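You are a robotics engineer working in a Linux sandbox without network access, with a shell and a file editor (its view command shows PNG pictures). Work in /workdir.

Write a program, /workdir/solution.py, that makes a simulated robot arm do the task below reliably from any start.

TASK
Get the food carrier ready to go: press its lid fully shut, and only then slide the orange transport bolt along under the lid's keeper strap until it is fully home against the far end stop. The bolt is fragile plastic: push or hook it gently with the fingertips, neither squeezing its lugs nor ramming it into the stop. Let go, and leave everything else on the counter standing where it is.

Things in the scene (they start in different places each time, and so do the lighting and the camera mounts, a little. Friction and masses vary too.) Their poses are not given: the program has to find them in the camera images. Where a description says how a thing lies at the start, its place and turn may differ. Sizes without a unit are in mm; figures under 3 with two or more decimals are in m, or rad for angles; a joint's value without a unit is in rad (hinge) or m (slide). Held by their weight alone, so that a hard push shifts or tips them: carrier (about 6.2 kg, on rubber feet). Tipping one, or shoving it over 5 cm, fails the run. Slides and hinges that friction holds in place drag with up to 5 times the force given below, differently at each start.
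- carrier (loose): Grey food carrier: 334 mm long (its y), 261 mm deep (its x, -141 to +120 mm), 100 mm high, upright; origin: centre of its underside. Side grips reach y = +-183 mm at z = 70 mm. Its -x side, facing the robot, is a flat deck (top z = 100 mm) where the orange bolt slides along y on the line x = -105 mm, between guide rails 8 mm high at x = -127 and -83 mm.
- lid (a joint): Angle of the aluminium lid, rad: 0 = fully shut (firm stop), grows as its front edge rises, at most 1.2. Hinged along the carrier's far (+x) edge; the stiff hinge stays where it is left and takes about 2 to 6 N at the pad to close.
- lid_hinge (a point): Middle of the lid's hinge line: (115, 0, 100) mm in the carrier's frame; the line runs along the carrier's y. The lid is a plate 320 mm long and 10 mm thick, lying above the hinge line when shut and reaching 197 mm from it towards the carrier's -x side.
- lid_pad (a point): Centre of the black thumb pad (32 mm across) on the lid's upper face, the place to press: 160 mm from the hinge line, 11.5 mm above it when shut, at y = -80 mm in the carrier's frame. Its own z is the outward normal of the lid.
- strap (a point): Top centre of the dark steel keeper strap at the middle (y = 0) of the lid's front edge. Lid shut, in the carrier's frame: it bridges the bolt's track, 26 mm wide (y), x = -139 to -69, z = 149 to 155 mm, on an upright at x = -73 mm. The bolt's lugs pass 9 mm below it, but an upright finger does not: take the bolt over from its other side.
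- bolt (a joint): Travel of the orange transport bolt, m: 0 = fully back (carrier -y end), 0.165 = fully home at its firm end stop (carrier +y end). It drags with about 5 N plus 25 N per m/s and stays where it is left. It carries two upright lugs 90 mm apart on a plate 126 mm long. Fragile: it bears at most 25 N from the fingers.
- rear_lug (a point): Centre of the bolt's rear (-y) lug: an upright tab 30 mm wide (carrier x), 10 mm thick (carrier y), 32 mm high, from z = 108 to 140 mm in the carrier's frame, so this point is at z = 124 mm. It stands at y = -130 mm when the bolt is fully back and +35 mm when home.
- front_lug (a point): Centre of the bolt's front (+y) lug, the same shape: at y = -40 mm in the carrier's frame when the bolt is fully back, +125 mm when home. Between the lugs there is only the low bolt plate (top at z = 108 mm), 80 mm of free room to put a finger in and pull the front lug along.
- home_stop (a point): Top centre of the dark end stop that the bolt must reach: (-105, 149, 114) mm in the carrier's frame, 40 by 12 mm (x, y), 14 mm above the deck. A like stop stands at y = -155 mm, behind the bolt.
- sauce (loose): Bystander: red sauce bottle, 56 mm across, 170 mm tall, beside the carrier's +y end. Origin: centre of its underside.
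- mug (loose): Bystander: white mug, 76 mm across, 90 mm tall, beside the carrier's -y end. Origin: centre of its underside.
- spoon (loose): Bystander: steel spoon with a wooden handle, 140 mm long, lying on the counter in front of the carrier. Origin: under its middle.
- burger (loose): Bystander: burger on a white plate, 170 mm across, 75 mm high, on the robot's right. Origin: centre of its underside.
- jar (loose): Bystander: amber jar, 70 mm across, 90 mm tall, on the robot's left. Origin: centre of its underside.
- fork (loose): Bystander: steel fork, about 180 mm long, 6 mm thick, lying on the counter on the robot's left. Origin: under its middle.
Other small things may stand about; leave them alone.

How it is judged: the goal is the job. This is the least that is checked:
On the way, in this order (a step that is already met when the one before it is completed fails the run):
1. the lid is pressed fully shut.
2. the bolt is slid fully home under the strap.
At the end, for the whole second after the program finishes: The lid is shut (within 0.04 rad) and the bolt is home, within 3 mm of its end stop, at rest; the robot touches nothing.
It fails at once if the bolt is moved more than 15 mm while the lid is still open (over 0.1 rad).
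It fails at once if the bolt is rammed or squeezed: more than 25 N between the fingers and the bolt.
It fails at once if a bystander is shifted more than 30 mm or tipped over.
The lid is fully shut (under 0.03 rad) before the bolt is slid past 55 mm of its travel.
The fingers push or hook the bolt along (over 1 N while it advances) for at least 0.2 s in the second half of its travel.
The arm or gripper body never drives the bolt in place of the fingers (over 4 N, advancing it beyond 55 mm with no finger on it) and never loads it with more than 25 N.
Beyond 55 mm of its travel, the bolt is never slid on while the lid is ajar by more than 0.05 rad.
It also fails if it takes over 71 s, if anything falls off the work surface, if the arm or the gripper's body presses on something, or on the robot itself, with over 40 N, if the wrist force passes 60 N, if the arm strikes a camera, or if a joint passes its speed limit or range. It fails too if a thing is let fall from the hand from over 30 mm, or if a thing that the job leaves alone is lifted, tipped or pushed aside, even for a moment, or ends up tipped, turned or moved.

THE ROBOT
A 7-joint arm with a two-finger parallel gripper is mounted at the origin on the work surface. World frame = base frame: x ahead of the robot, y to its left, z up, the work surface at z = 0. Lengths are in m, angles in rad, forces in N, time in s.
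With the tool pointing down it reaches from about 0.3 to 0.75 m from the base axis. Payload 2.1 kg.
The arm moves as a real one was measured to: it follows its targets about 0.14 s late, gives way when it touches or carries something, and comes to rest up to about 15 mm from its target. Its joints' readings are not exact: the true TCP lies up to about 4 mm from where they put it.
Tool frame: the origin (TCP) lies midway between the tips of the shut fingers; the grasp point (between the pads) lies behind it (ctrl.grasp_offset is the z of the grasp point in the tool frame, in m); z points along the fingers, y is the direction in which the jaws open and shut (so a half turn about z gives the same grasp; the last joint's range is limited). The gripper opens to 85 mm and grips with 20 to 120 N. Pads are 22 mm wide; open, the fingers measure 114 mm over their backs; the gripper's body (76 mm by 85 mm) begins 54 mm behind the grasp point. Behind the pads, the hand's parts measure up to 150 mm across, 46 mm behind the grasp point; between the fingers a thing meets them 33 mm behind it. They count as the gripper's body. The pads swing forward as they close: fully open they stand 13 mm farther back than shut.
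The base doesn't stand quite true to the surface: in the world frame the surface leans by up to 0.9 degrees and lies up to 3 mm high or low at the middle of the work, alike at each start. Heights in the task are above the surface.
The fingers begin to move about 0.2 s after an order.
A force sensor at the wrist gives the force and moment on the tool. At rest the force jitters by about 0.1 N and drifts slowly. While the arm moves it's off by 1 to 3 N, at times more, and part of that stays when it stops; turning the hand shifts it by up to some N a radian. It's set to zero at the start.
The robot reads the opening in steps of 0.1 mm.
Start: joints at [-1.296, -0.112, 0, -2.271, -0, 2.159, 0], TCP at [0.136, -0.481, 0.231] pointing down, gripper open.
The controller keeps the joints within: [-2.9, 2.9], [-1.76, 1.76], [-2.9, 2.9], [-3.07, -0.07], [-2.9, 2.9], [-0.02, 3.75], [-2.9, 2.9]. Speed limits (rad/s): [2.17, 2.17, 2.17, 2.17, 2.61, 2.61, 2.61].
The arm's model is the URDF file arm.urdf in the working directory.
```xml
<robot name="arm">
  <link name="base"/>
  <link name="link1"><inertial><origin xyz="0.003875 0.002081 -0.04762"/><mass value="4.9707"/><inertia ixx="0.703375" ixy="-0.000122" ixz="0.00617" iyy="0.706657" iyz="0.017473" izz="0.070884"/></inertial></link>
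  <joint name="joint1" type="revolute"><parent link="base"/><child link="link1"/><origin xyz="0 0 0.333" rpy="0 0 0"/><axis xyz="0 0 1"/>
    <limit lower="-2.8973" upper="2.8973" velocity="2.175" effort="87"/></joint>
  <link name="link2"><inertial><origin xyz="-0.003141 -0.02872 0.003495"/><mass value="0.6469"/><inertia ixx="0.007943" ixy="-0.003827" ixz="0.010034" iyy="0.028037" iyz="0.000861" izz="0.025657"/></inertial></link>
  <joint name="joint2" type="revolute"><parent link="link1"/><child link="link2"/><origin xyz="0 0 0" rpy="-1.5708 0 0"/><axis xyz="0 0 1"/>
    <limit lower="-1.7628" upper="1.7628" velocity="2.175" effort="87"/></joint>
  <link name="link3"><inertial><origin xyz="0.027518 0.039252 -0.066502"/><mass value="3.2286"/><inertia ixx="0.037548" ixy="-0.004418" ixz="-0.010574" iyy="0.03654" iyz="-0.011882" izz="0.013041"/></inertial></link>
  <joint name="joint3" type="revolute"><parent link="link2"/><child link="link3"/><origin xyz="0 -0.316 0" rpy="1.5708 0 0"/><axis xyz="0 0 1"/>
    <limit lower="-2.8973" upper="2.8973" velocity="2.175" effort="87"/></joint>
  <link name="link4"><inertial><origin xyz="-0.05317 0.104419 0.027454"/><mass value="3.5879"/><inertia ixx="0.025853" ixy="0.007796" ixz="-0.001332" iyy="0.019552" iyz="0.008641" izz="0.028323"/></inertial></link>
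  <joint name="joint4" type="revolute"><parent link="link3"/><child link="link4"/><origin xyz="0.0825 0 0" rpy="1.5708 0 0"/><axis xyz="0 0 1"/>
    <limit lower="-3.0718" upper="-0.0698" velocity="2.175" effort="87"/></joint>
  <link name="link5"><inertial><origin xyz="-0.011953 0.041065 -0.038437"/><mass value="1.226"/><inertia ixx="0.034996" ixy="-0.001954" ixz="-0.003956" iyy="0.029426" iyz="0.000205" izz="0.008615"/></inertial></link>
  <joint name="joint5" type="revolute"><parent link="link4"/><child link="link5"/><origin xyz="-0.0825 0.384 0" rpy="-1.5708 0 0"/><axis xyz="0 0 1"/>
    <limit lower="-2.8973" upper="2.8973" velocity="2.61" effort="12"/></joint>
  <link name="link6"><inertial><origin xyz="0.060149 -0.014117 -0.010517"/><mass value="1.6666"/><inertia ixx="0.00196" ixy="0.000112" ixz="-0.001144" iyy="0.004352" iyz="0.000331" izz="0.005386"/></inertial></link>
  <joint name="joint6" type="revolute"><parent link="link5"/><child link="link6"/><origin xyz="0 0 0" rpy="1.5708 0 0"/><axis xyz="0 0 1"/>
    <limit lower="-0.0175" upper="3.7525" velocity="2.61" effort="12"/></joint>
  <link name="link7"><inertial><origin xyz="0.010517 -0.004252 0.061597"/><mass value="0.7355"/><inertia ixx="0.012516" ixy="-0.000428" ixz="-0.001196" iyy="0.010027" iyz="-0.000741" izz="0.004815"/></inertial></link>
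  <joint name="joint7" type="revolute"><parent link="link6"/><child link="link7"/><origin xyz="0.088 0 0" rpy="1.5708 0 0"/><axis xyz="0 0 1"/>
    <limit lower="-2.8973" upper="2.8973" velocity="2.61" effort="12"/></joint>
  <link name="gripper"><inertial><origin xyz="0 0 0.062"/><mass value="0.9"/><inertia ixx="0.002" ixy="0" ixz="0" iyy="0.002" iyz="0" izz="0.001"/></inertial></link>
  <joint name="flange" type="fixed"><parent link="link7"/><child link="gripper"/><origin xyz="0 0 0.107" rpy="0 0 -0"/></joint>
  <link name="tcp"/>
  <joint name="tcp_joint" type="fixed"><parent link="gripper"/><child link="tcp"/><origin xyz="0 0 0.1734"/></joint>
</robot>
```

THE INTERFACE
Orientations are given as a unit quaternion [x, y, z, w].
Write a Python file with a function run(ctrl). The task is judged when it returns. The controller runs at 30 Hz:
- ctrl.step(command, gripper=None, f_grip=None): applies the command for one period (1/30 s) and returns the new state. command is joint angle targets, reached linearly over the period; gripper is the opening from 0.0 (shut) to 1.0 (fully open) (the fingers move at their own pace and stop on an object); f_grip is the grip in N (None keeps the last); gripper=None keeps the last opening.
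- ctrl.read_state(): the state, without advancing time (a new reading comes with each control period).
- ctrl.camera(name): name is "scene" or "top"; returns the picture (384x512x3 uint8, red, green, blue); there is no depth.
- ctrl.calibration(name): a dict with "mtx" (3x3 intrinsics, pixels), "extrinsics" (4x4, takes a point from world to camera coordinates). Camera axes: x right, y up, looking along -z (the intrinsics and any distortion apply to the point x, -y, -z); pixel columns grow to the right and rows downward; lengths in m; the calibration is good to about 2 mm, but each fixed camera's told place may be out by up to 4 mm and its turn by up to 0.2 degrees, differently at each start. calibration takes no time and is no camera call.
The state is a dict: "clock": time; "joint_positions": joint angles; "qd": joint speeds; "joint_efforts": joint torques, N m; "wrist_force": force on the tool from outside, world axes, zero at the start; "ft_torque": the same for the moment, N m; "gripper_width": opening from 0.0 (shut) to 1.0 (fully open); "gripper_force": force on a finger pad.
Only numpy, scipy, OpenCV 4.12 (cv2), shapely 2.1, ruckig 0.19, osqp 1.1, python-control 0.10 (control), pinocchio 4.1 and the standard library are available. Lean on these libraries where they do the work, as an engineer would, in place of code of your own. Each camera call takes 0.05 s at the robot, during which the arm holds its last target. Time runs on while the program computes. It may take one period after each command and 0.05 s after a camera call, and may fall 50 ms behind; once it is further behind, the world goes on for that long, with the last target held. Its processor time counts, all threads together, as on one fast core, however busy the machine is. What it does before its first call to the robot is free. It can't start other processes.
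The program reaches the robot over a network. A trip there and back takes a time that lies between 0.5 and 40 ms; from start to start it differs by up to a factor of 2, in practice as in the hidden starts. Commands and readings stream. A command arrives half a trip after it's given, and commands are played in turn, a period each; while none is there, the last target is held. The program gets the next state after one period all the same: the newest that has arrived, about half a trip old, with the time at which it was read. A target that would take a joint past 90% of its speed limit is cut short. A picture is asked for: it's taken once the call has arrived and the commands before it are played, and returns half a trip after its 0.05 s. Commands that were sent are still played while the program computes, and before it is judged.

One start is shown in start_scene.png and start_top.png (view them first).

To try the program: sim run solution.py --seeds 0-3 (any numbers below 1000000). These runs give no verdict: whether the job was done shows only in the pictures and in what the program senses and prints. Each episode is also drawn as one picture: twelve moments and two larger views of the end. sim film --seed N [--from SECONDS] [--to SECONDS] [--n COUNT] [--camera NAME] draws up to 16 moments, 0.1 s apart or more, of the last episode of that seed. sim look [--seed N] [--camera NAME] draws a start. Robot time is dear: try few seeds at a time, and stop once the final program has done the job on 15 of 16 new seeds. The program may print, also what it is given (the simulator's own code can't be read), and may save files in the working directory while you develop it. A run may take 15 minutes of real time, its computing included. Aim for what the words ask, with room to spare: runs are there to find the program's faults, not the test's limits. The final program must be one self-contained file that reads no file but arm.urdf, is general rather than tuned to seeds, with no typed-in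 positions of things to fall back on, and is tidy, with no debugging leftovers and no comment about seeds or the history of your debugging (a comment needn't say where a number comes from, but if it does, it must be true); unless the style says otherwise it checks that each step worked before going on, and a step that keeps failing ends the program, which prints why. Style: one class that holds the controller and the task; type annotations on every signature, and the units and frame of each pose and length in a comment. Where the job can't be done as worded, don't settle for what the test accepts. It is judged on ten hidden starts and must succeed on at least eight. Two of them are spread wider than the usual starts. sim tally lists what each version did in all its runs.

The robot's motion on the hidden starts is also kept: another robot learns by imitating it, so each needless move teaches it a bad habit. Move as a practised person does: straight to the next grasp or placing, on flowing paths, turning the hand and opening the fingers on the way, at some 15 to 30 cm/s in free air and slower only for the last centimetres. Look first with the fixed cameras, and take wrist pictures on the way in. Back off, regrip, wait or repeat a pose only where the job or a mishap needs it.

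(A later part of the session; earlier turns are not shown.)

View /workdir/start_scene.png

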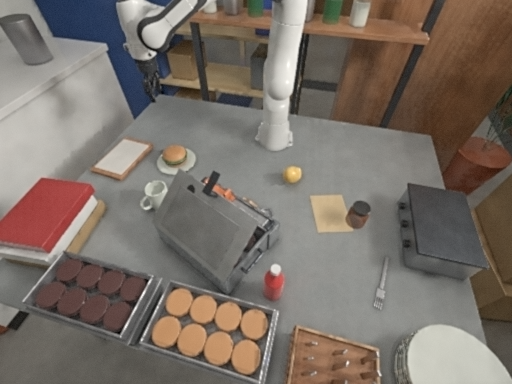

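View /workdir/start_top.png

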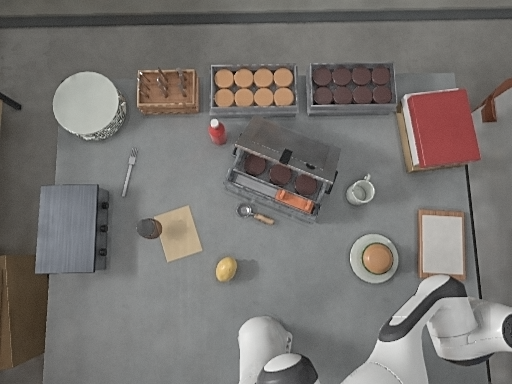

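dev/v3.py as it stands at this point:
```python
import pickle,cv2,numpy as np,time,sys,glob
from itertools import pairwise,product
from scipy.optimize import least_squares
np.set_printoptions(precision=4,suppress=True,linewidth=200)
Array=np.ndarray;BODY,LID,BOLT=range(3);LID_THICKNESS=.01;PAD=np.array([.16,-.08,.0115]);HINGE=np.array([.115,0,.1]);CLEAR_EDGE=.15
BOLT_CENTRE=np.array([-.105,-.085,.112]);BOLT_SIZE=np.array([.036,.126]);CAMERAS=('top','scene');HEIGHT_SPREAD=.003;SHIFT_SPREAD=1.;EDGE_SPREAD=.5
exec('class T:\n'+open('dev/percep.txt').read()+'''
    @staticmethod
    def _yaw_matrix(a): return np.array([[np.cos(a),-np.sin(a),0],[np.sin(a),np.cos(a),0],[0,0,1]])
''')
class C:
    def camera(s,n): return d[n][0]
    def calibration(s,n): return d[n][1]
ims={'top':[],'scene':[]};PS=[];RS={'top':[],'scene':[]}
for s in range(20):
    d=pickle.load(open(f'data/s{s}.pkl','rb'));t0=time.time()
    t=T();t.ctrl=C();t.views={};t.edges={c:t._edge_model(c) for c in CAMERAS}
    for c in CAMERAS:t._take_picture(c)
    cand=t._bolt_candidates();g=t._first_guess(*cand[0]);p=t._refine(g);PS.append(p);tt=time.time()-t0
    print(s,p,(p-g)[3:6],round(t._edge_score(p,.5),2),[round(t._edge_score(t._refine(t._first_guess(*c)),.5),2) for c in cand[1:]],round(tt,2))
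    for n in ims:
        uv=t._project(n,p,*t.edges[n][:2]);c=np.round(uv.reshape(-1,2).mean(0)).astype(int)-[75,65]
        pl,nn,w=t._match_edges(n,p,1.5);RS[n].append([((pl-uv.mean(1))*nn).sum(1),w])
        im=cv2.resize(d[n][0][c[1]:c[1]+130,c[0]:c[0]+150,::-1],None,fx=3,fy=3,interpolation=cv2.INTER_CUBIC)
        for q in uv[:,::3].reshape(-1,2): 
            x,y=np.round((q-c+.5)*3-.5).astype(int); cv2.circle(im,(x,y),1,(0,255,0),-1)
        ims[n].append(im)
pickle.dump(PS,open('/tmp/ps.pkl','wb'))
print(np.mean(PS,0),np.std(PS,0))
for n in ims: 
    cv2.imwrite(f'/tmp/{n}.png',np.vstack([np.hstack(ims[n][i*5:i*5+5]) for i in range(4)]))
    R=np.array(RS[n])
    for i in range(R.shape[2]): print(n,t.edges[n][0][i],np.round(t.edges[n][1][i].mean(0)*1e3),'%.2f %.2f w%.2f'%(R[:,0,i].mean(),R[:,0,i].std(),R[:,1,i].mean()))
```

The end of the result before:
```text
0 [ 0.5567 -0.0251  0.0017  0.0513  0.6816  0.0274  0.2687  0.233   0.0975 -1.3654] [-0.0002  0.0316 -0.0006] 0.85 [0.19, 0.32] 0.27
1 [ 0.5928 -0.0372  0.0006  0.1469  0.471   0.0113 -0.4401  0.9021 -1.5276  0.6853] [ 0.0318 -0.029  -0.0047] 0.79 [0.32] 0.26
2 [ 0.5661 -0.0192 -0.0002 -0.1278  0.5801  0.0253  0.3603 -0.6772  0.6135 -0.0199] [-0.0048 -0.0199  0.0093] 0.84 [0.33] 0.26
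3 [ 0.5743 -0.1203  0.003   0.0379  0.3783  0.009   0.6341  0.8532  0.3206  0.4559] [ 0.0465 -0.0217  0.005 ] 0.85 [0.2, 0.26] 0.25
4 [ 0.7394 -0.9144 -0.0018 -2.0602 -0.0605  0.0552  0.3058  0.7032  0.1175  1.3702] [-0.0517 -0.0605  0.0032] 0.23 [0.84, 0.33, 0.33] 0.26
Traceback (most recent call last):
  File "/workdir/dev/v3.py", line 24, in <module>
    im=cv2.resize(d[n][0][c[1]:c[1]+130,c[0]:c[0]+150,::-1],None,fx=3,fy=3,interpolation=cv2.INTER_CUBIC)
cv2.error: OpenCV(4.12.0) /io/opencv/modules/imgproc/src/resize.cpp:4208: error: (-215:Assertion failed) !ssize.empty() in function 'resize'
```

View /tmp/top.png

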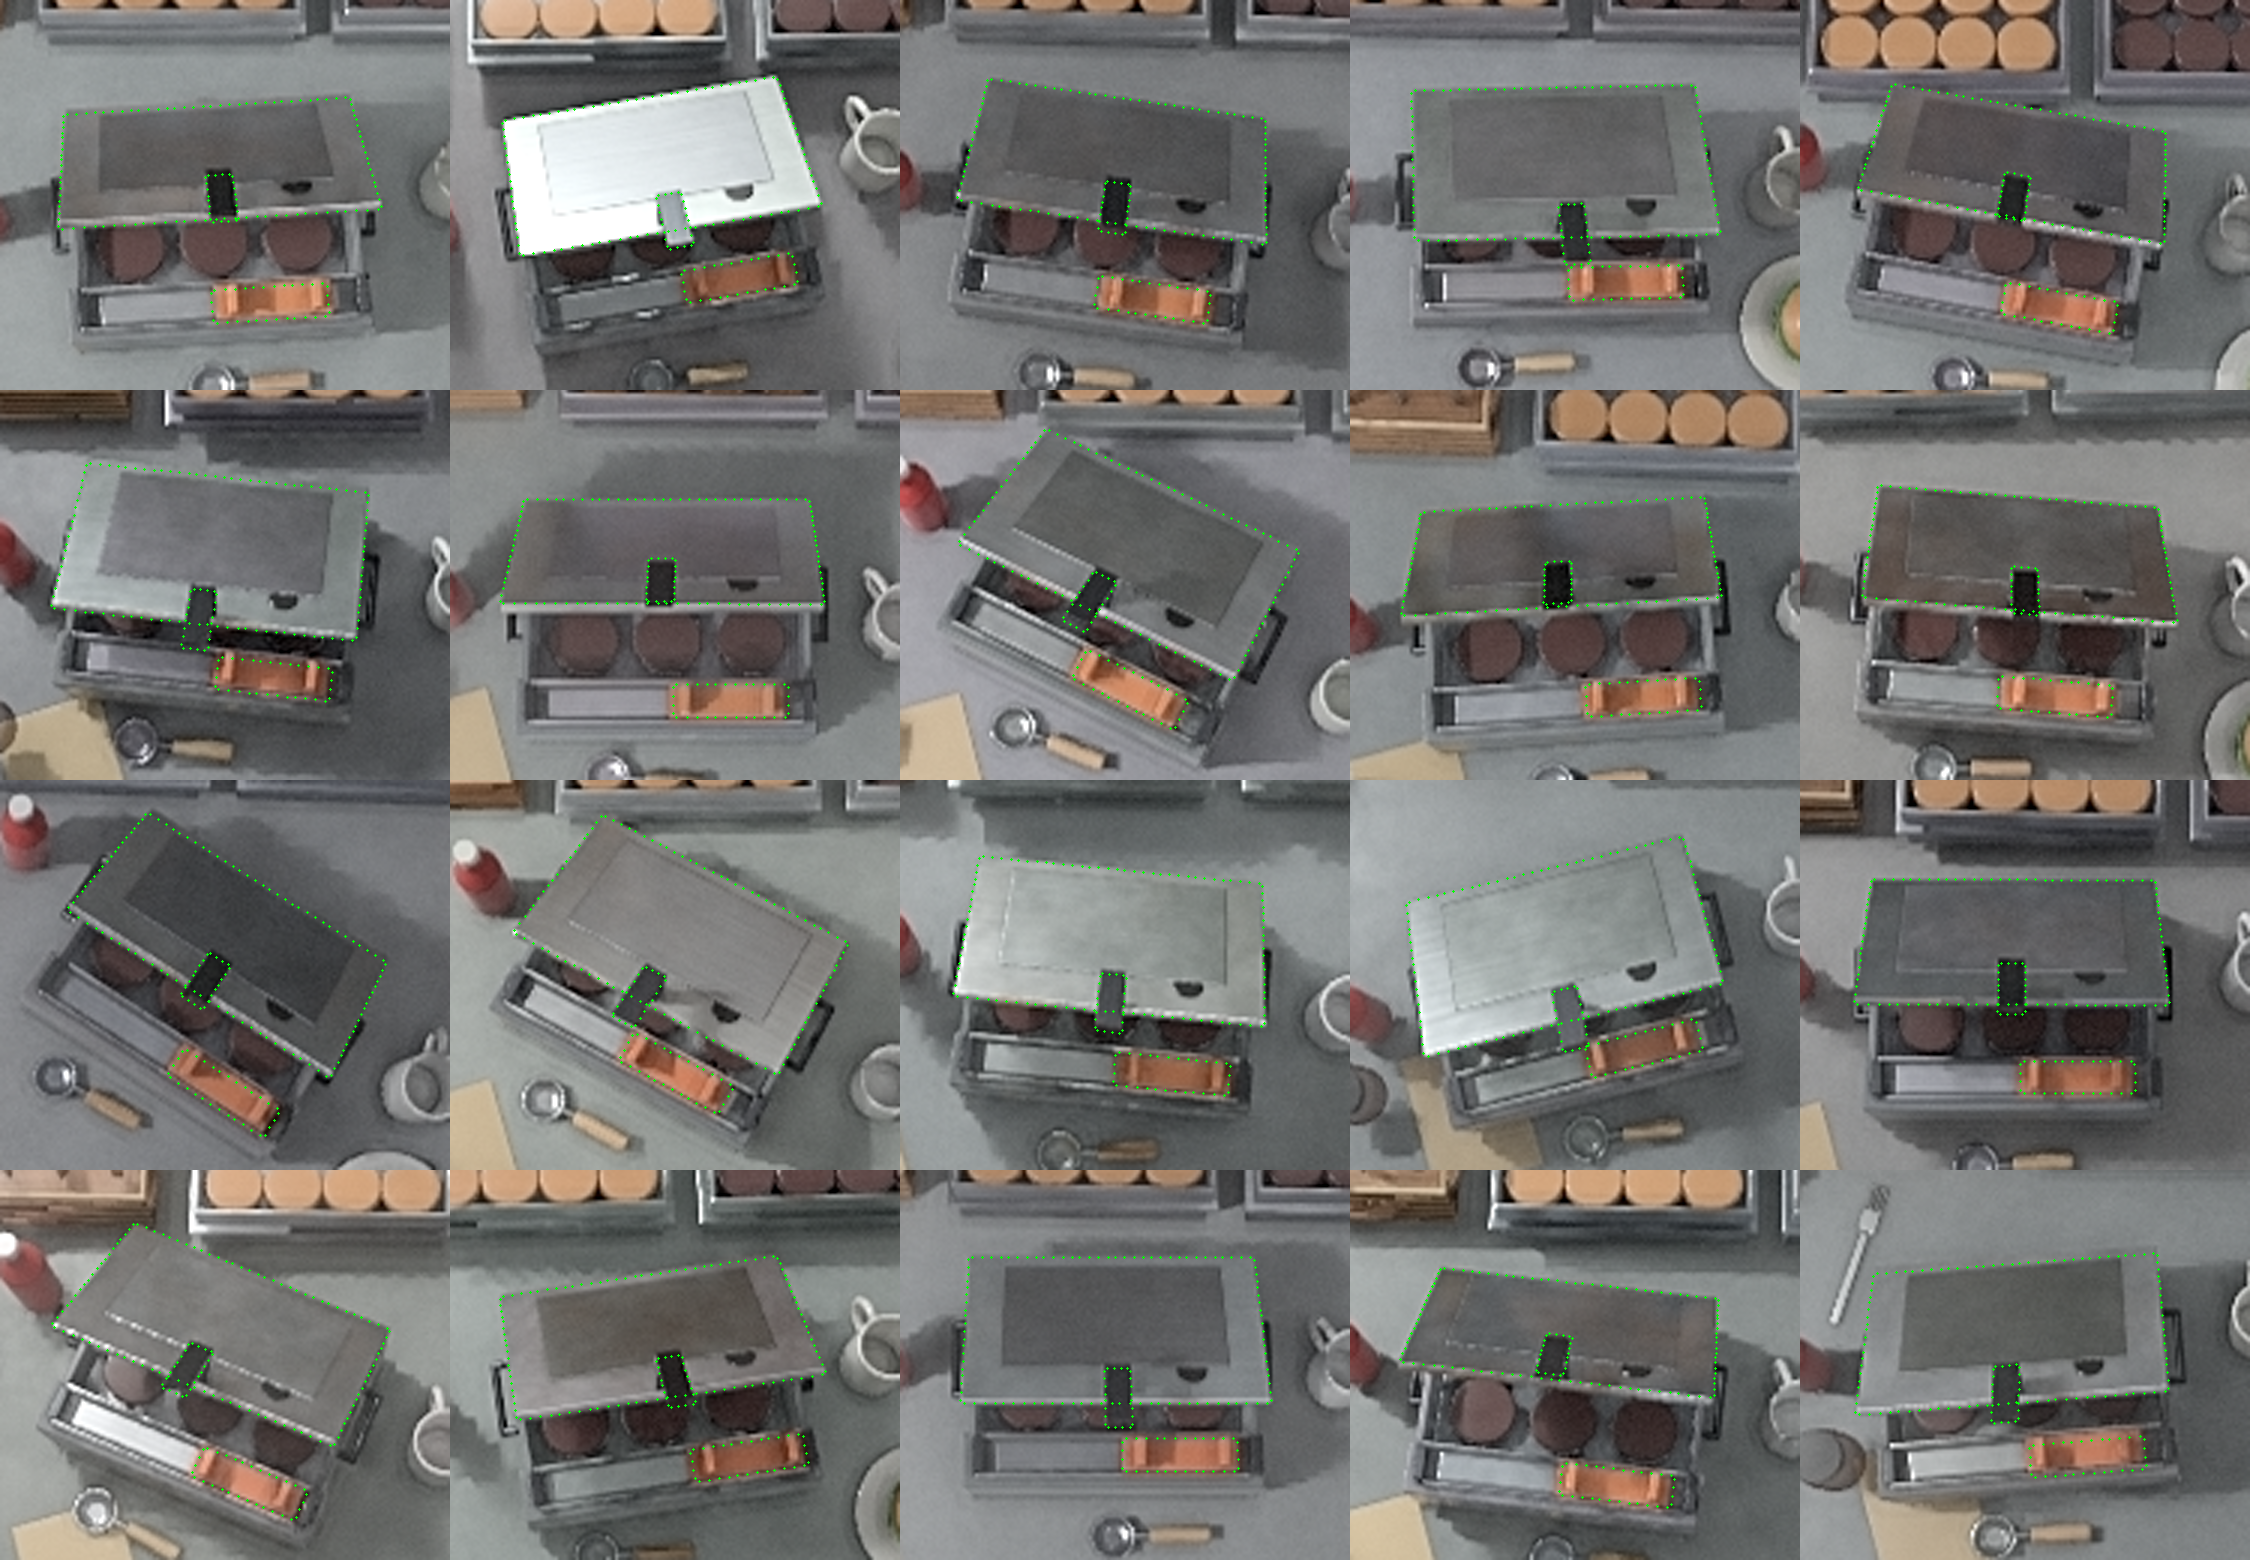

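```bash
cd /workdir; sed -i 's/g=t._first_guess(\*cand\[0\]);p=t._refine(g);/g,p=next((g,p) for g in (t._first_guess(*c) for c in cand) for p in [t._refine(g)] if t._edge_score(p,.5)>.6);/' dev/v3.py; python dev/v3.py
```

View /tmp/top.png

```text
0 [ 0.5567 -0.0251  0.0017  0.0513  0.6816  0.0274  0.2687  0.233   0.0975 -1.3654] [-0.0002  0.0316 -0.0006] 0.85 [0.19, 0.32] 0.26
1 [ 0.5928 -0.0372  0.0006  0.1469  0.471   0.0113 -0.4401  0.9021 -1.5276  0.6853] [ 0.0318 -0.029  -0.0047] 0.79 [0.32] 0.26
2 [ 0.5661 -0.0192 -0.0002 -0.1278  0.5801  0.0253  0.3603 -0.6772  0.6135 -0.0199] [-0.0048 -0.0199  0.0093] 0.84 [0.33] 0.26
3 [ 0.5743 -0.1203  0.003   0.0379  0.3783  0.009   0.6341  0.8532  0.3206  0.4559] [ 0.0465 -0.0217  0.005 ] 0.85 [0.2, 0.26] 0.26
4 [ 0.622  -0.0628  0.0013 -0.1722  0.5881  0.0084  0.8772  1.7764  0.341  -0.5036] [ 0.0312 -0.0119  0.0044] 0.84 [0.84, 0.33, 0.33] 0.53
5 [ 0.5795  0.116   0.0003 -0.1235  0.3671  0.008  -0.0678  1.1766 -0.0122  0.0847] [-0.0017 -0.0329 -0.008 ] 0.87 [0.34, 0.44, 0.33, 0.36] 0.26
6 [ 0.5424  0.0491  0.0019  0.0158  0.7419  0.0163  0.786   1.8325 -0.033   0.6943] [ 0.0037 -0.0581  0.0003] 0.74 [0.23] 0.26
7 [ 0.5768  0.0679  0.0011 -0.4426  0.4642  0.0232  0.3258  0.8979  0.4631  0.1608] [0.042  0.0142 0.0072] 0.83 [0.18] 0.26
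8 [ 0.5941  0.1251 -0.0031  0.0881  0.7006  0.0076  0.2002  0.6309  0.2847  0.9983] [0.0333 0.0006 0.0036] 0.77 [0.25] 0.26
9 [ 0.5386 -0.1003  0.0014 -0.1063  0.6359  0.0296  0.3942 -0.8047  0.2978 -0.2325] [-0.0031 -0.0141  0.0016] 0.82 [] 0.26
10 [ 0.5521 -0.1327  0.0016 -0.5577  0.5534 -0.0007  1.6198  2.23    0.2615  0.0435] [-0.002   0.0034 -0.0047] 0.78 [0.2, 0.3] 0.26
11 [ 0.5719  0.0375  0.0015 -0.5101  0.4     0.0254  0.0437  1.4547 -0.2454  0.3873] [ 0.0026  0.     -0.0026] 0.76 [0.22] 0.26
12 [ 0.546  -0.0112  0.0015 -0.0913  0.4804  0.0095  0.0372  1.176  -0.0569  0.3235] [ 0.0342 -0.0196  0.0055] 0.81 [0.4, 0.26, 0.29] 0.27
13 [ 0.5155  0.1736 -0.0009  0.2358  0.3875  0.0243 -0.0397  0.108   0.0217 -0.2091] [-0.0112 -0.0625 -0.0037] 0.79 [0.31, 0.2] 0.26
14 [ 0.5839  0.0402  0.001   0.0207  0.599   0.0129  0.048   0.4994 -0.2812  0.5571] [-0.0059 -0.001  -0.0031] 0.79 [0.22, 0.38, 0.28, 0.26] 0.26
15 [ 0.5937  0.1363 -0.0013 -0.3913  0.5811  0.0002 -0.412   0.0874 -0.0813  0.3   ] [-0.003  -0.0189 -0.0038] 0.79 [0.21] 0.26
16 [ 0.5744 -0.104  -0.001   0.1196  0.5955 -0.0037  1.464   0.4788  0.7096  1.6104] [-0.0125  0.0455 -0.0077] 0.87 [0.16] 0.26
17 [ 0.5861 -0.0114 -0.0003  0.0161  0.4403  0.007  -0.5942  2.7184 -0.9661  0.3036] [ 0.0247 -0.0097  0.003 ] 0.88 [0.22] 0.25
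18 [ 0.5728  0.0822 -0.0045 -0.1017  0.7327  0.0137  0.0152  0.0154  0.3394  0.4121] [ 0.0039 -0.0173 -0.0023] 0.74 [0.3, 0.25, 0.42] 0.26
19 [ 0.5247  0.1785 -0.0029  0.0787  0.4863  0.018  -0.3352  0.4577 -0.0098 -0.8181] [-0.0093 -0.0137 -0.01  ] 0.88 [0.31] 0.26
[ 0.5682  0.0191  0.0001 -0.0907  0.5433  0.0137  0.2593  0.8023  0.0268  0.1934] [0.0253 0.0945 0.0019 0.2188 0.1164 0.0095 0.5726 0.8803 0.504  0.6261]
top 1 [ 177. -160.   10.] 0.07 0.25 w0.95
top 1 [ 138. -160.   10.] 0.19 0.24 w0.94
top 1 [  99. -160.   10.] 0.28 0.33 w0.84
top 1 [  59. -160.   10.] 0.45 0.30 w0.84
top 1 [  20. -160.   10.] 0.19 0.33 w0.82
top 1 [   0. -140.   10.] -0.26 0.23 w0.76
top 1 [   0. -100.   10.] -0.09 0.56 w0.77
top 1 [  0. -60.  10.] -0.11 0.61 w0.79
top 1 [  0. -20.  10.] 0.19 0.65 w0.79
top 1 [ 0. 20. 10.] 0.08 0.73 w0.80
top 1 [ 0. 60. 10.] 0.20 0.59 w0.75
top 1 [  0. 100.  10.] 0.21 0.46 w0.72
top 1 [  0. 140.  10.] 0.00 0.30 w0.82
top 1 [ 20. 160.  10.] 0.22 0.26 w0.80
top 1 [ 59. 160.  10.] 0.16 0.44 w0.80
top 1 [ 98. 160.  10.] 0.14 0.45 w0.90
top 1 [138. 160.  10.] 0.10 0.36 w0.97
top 1 [177. 160.  10.] -0.10 0.48 w0.90
top 1 [197. 139.   0.] 0.17 0.26 w0.98
top 1 [197.  98.   0.] -0.05 0.17 w1.00
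top 1 [197.  56.   0.] -0.05 0.17 w1.00
top 1 [197. -56.   0.] -0.04 0.23 w1.00
top 1 [197. -98.   0.] 0.04 0.21 w1.00
top 1 [ 197. -139.    0.] 0.35 0.28 w1.00
top 1 [ 139. -120.   13.] 0.04 0.31 w0.79
top 1 [ 105. -120.   13.] 0.09 0.30 w0.80
top 1 [  69. -120.   13.] -0.01 0.39 w0.78
top 1 [  34. -120.   13.] 0.08 0.25 w0.79
top 1 [  17. -100.   13.] -0.44 0.57 w0.79
top 1 [ 17. -60.  13.] -0.45 0.52 w0.79
top 1 [ 17. -20.  13.] -0.31 0.62 w0.79
top 1 [17. 20. 13.] -0.47 0.67 w0.80
top 1 [17. 60. 13.] -0.26 0.60 w0.80
top 1 [ 17. 100.  13.] -0.34 0.57 w0.80
top 1 [ 34. 120.  13.] 0.11 0.41 w0.70
top 1 [ 70. 120.  13.] 0.11 0.35 w0.69
top 1 [105. 120.  13.] 0.05 0.24 w0.71
top 1 [139. 120.  13.] 0.05 0.38 w0.67
top 1 [157.  97.  13.] 0.41 0.41 w0.76
top 1 [157.  52.  13.] 0.41 0.55 w0.81
top 1 [236. -13.  55.] 0.17 0.59 w0.86
top 1 [202. -13.  55.] 0.18 0.36 w1.00
top 1 [202.  13.  55.] 0.11 0.26 w1.00
top 1 [236.  13.  55.] 0.21 0.48 w0.95
top 1 [167. -67.  11.] 0.06 0.16 w1.00
top 1 [175. -80.  11.] -0.09 0.21 w1.00
top 1 [167. -93.  11.] -0.11 0.17 w1.00
top 1 [184.   0.  55.] 0.69 0.21 w1.00
top 0 [-90.  70. 101.] 0.30 0.17 w0.98
top 0 [-90. 110. 101.] 0.35 0.18 w0.98
top 0 [-105.  130.  101.] 0.04 0.23 w1.00
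top 0 [-120.  110.  101.] 0.08 0.20 w0.96
top 0 [-120.   70.  101.] 0.04 0.21 w0.98
top 2 [-105. -148.  108.] -0.11 0.31 w0.88
top 2 [ -87. -127.  108.] -0.16 0.34 w0.75
top 2 [-87. -85. 108.] -0.39 0.30 w0.81
top 2 [-87. -43. 108.] -0.09 0.38 w0.80
top 2 [-105.  -22.  108.] -0.14 0.24 w0.77
top 2 [-123.  -43.  108.] -0.51 0.18 w0.89
top 2 [-123.  -85.  108.] -0.55 0.19 w0.91
top 2 [-123. -127.  108.] -0.46 0.27 w0.91
scene 1 [ 177. -160.   10.] 0.20 0.23 w0.75
scene 1 [ 138. -160.   10.] 0.07 0.40 w0.88
scene 1 [  99. -160.   10.] 0.11 0.17 w0.95
scene 1 [  59. -160.   10.] 0.09 0.23 w0.97
scene 1 [  20. -160.   10.] 0.14 0.30 w0.91
scene 1 [   0. -140.   10.] -0.02 0.16 w0.88
scene 1 [   0. -100.   10.] -0.03 0.17 w0.90
scene 1 [  0. -60.  10.] -0.09 0.35 w0.92
scene 1 [  0. -20.  10.] -0.10 0.37 w0.93
scene 1 [ 0. 20. 10.] -0.01 0.15 w0.94
scene 1 [ 0. 60. 10.] 0.00 0.18 w0.94
scene 1 [  0. 100.  10.] -0.05 0.19 w0.95
scene 1 [  0. 140.  10.] -0.04 0.23 w0.93
scene 1 [ 20. 160.  10.] 0.17 0.43 w0.77
scene 1 [ 59. 160.  10.] -0.05 0.35 w0.97
scene 1 [ 98. 160.  10.] -0.11 0.28 w0.95
scene 1 [138. 160.  10.] -0.03 0.36 w0.93
scene 1 [177. 160.  10.] 0.02 0.45 w0.91
scene 1 [197. 139.  10.] -0.28 0.39 w0.86
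scene 1 [197.  98.  10.] -0.34 0.27 w0.85
scene 1 [197.  56.  10.] -0.34 0.23 w0.87
scene 1 [197. -56.  10.] -0.33 0.45 w0.68
scene 1 [197. -98.  10.] -0.34 0.21 w0.87
scene 1 [ 197. -139.   10.] -0.27 0.52 w0.70
scene 1 [ 139. -120.   13.] -0.22 0.36 w0.66
scene 1 [ 105. -120.   13.] -0.29 0.21 w0.66
scene 1 [  69. -120.   13.] -0.31 0.22 w0.65
scene 1 [  34. -120.   13.] -0.17 0.30 w0.65
scene 1 [  17. -100.   13.] -0.39 0.34 w0.65
scene 1 [ 17. -60.  13.] -0.38 0.30 w0.66
scene 1 [ 17. -20.  13.] -0.29 0.39 w0.66
scene 1 [17. 20. 13.] -0.35 0.32 w0.67
scene 1 [17. 60. 13.] -0.31 0.34 w0.68
scene 1 [ 17. 100.  13.] -0.21 0.31 w0.66
scene 1 [ 34. 120.  13.] 0.32 0.57 w0.67
scene 1 [ 70. 120.  13.] 0.27 0.58 w0.66
scene 1 [105. 120.  13.] 0.41 0.54 w0.66
scene 1 [139. 120.  13.] 0.48 0.57 w0.66
scene 1 [157.  97.  13.] 0.08 0.52 w0.57
scene 1 [157.  52.  13.] 0.08 0.59 w0.57
scene 1 [236. -13.  55.] 0.33 0.21 w0.97
scene 1 [202. -13.  55.] 0.25 0.29 w0.95
scene 1 [202.  13.  55.] 0.05 0.42 w0.95
scene 1 [236.  13.  55.] 0.16 0.18 w0.97
scene 1 [167. -67.  11.] 0.09 0.14 w1.00
scene 1 [175. -80.  11.] -0.11 0.15 w1.00
scene 1 [167. -93.  11.] 0.07 0.14 w1.00
scene 1 [254.  -0.  55.] 0.05 0.20 w0.97
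```

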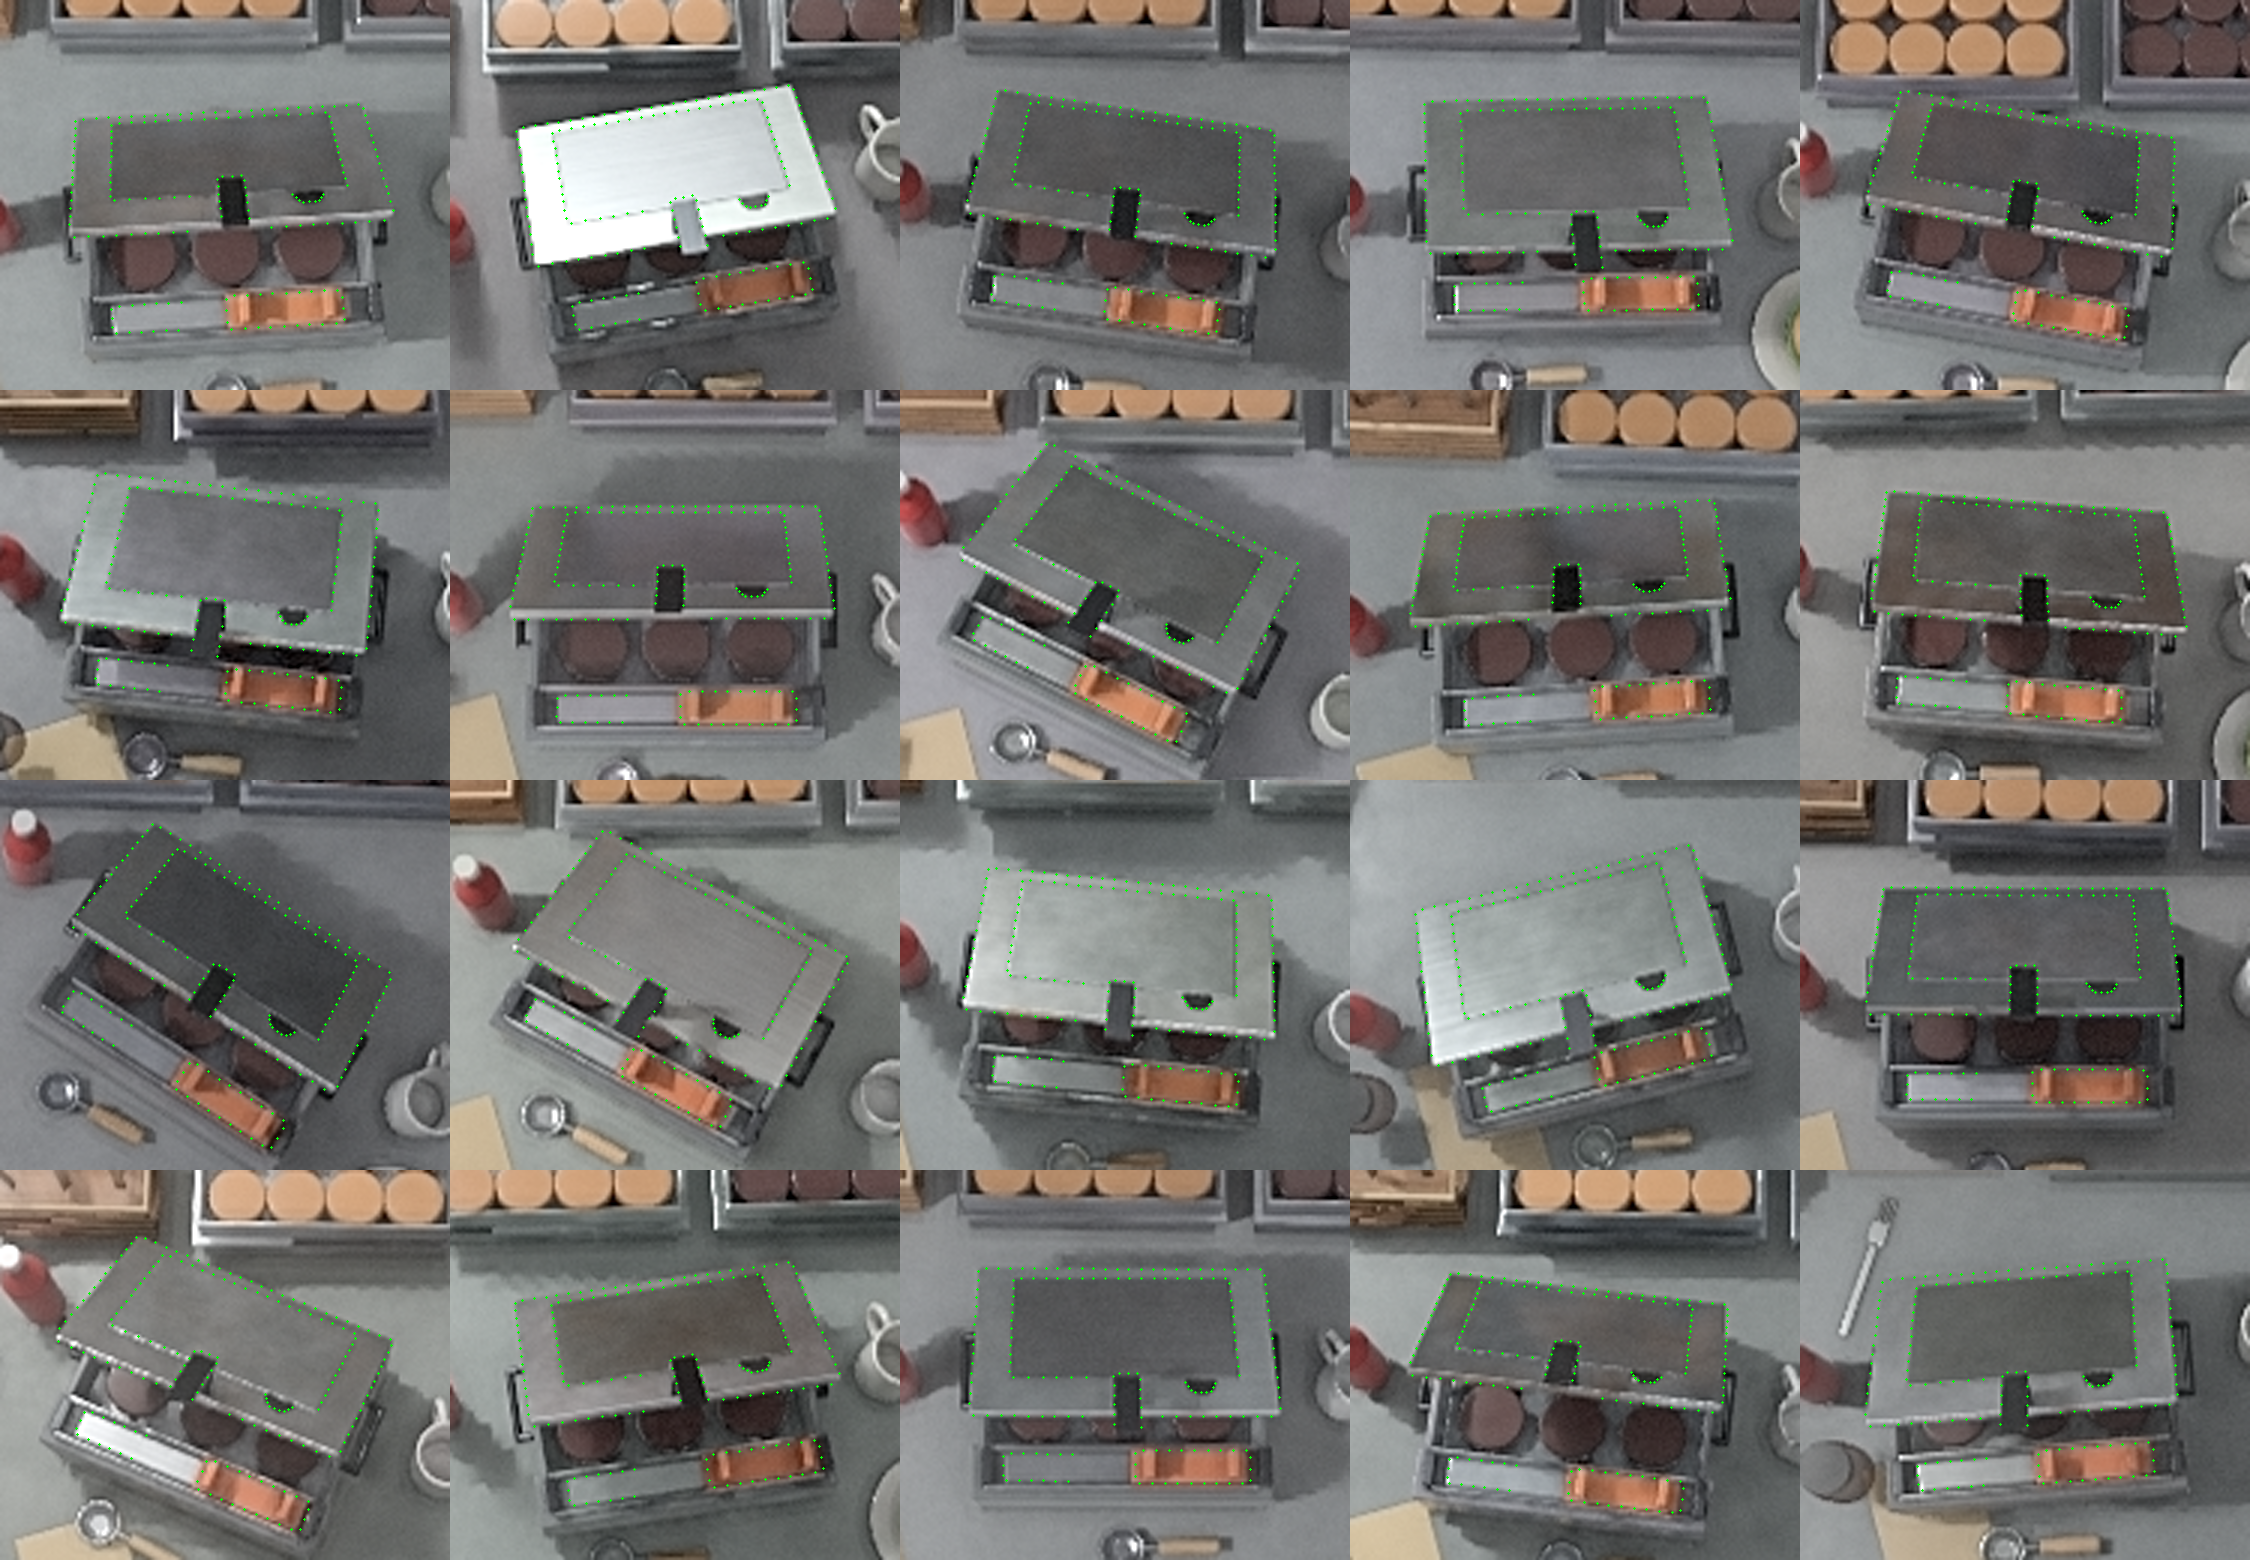

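```bash
cd /workdir; python - <<'E'
p=open('dev/percep.txt').read()
p=p.replace("local @ self._yaw_matrix(fit[3]).T + fit[:3]","local @ self._attitude(fit[3], fit[10:]).T + fit[:3]")
p=p.replace("self._yaw_matrix(yaw + turn)","self._attitude(yaw + turn, np.zeros(2))").replace("np.zeros(4)]","np.zeros(6)]")
p=p.replace("trial[6:] / SHIFT_SPREAD]","trial[6:10] / SHIFT_SPREAD, trial[10:] / LEAN_SPREAD]")
p=p.replace("(0.157, -0.12, 0.013), (0.017, -0.12, 0.013), (0.017, 0.12, 0.013)","(0.157, -0.12, 0.013), (0.016, -0.12, 0.013), (0.016, 0.12, 0.013)")
p=p.replace("-0.123,","-0.124,").replace("-0.087,","-0.086,")
p=p.replace('''    def _take_picture''','''    @staticmethod
    def _attitude(yaw: float, lean: Array) -> Array:
        """Rotation from carrier to world axes, for a yaw and a lean about world x and y (rad)."""
        return pin.exp3(np.r_[lean, 0.0]) @ pin.exp3(np.array([0.0, 0.0, yaw]))

    def _take_picture''')
open('dev/percep.txt','w').write(p)
E
sed -i 's/^Array=np.ndarray;/import pinocchio as pin;LEAN_SPREAD=.01;Array=np.ndarray;/' dev/v3.py; python dev/v3.py | head -22 | cut -c1-170
```

```text
0 [ 0.5565 -0.0258  0.0011  0.052   0.6815  0.031   0.1222  0.1638  0.1656 -1.4913 -0.0015  0.0009] [0.0005 0.0315 0.003 ] 0.85 [0.19, 0.32] 0.27
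1 [ 0.5947 -0.0376 -0.0007  0.1476  0.4827  0.0114 -0.5522  0.8236 -1.4096  0.6785 -0.0003 -0.0164] [-0.0075 -0.0673 -0.0046] 0.8 [0.32] 0.26
2 [ 0.5665 -0.019  -0.0004 -0.1281  0.5839  0.0252  0.392  -0.7554  0.6214  0.0094  0.0003 -0.0045] [-0.005  -0.0161  0.0092] 0.84 [0.33] 0.26
3 [ 0.5754 -0.1198  0.0024  0.0376  0.3829  0.0085  0.6974  0.999   0.3214  0.2864  0.0017 -0.0058] [ 0.0461 -0.0171  0.0045] 0.86 [0.2, 0.27] 0.26
4 [ 0.622  -0.0633  0.001  -0.1711  0.5904  0.0085  0.8242  1.7366  0.3951 -0.4841 -0.0019 -0.0019] [ 0.0323 -0.0096  0.0045] 0.84 [0.84, 0.33, 0.34] 0.54
5 [ 0.5794  0.1164 -0.0008 -0.1236  0.37    0.0077 -0.1269  1.1189 -0.0299 -0.0271  0.0024 -0.002 ] [-0.0018 -0.03   -0.0083] 0.87 [0.33, 0.45, 0.33, 0.36] 0.26
6 [ 0.5417  0.0463  0.0012  0.0193  0.7452  0.0173  0.4069  1.2249  0.1829  1.1563 -0.0078 -0.0073] [ 0.0073 -0.0548  0.0013] 0.74 [0.24] 0.26
7 [ 0.5763  0.0671  0.0003 -0.4422  0.4686  0.0235  0.2427  0.6863  0.5084  0.2812 -0.0039 -0.0025] [0.0424 0.0186 0.0075] 0.84 [0.18] 0.25
8 [ 0.594   0.1245 -0.0034  0.09    0.6989  0.0082  0.173   0.6134  0.3516  0.9066 -0.0024  0.0009] [ 0.0352 -0.0011  0.0042] 0.77 [0.24] 0.26
9 [ 0.5392 -0.101   0.0006 -0.1062  0.6406  0.0296  0.2996 -0.8253  0.402  -0.3152 -0.0027 -0.0046] [-0.0031 -0.0094  0.0016] 0.83 [] 0.26
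10 [ 0.5495 -0.1347  0.0001 -0.558   0.5557 -0.0006  1.2303  1.587   0.415   0.2593 -0.0046  0.003 ] [-0.0023  0.0057 -0.0046] 0.78 [0.2, 0.3] 0.27
11 [ 0.5724  0.0372  0.0012 -0.5098  0.4061  0.0249 -0.0031  1.4966 -0.1699  0.3962 -0.0023 -0.0051] [ 0.0029  0.0061 -0.0031] 0.77 [0.22] 0.25
12 [ 0.5465 -0.0115  0.0006 -0.092   0.4853  0.0091 -0.0407  1.0842 -0.0136  0.337   0.0001 -0.0064] [ 0.0335 -0.0147  0.0051] 0.82 [0.39, 0.26, 0.28] 0.26
13 [ 0.5158  0.1734 -0.0012  0.2374  0.3885  0.0247 -0.0558  0.0511  0.015  -0.2232 -0.0018 -0.0029] [-0.0096 -0.0615 -0.0033] 0.8 [0.31, 0.2] 0.26
14 [ 0.5849  0.04    0.0001  0.0214  0.604   0.0128 -0.015   0.5038 -0.2264  0.5434  0.0001 -0.0074] [-0.0052  0.004  -0.0032] 0.8 [0.21, 0.39, 0.28, 0.26] 0.26
15 [ 0.5938  0.136  -0.0016 -0.3915  0.5834  0.0004 -0.4384 -0.042  -0.0966  0.4346 -0.0018 -0.0039] [-0.0031 -0.0166 -0.0036] 0.78 [0.2] 0.26
16 [ 0.5746 -0.1051 -0.002   0.121   0.5952 -0.0037  1.2081  0.478   0.9827  1.3595 -0.0011  0.0011] [-0.0111  0.0452 -0.0077] 0.87 [0.17] 0.26
17 [ 0.5859 -0.0118 -0.0012  0.0174  0.4417  0.0072 -0.6538  2.6082 -0.9447  0.2174 -0.0014 -0.0006] [ 0.026  -0.0083  0.0032] 0.89 [0.22] 0.26
18 [ 0.5721  0.0823 -0.0053 -0.1016  0.7331  0.0134 -0.0997 -0.2536  0.2883  0.392   0.0019 -0.0004] [ 0.004  -0.0169 -0.0026] 0.75 [0.3, 0.25, 0.42] 0.25
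19 [ 0.5235  0.1788 -0.0029  0.0777  0.4796  0.018  -0.2942  0.6007 -0.061  -1.1398  0.0006  0.0117] [-0.0104 -0.0204 -0.01  ] 0.88 [0.3] 0.26
[ 0.5682  0.0186 -0.0005 -0.0901  0.5459  0.0138  0.1658  0.695   0.0849  0.1789 -0.0013 -0.0027] [0.0256 0.0947 0.0018 0.2192 0.1155 0.0098 0.5071 0.8234 0.5148 0.6678 0
top 1 [ 177. -160.   10.] 0.06 0.25 w0.95
```

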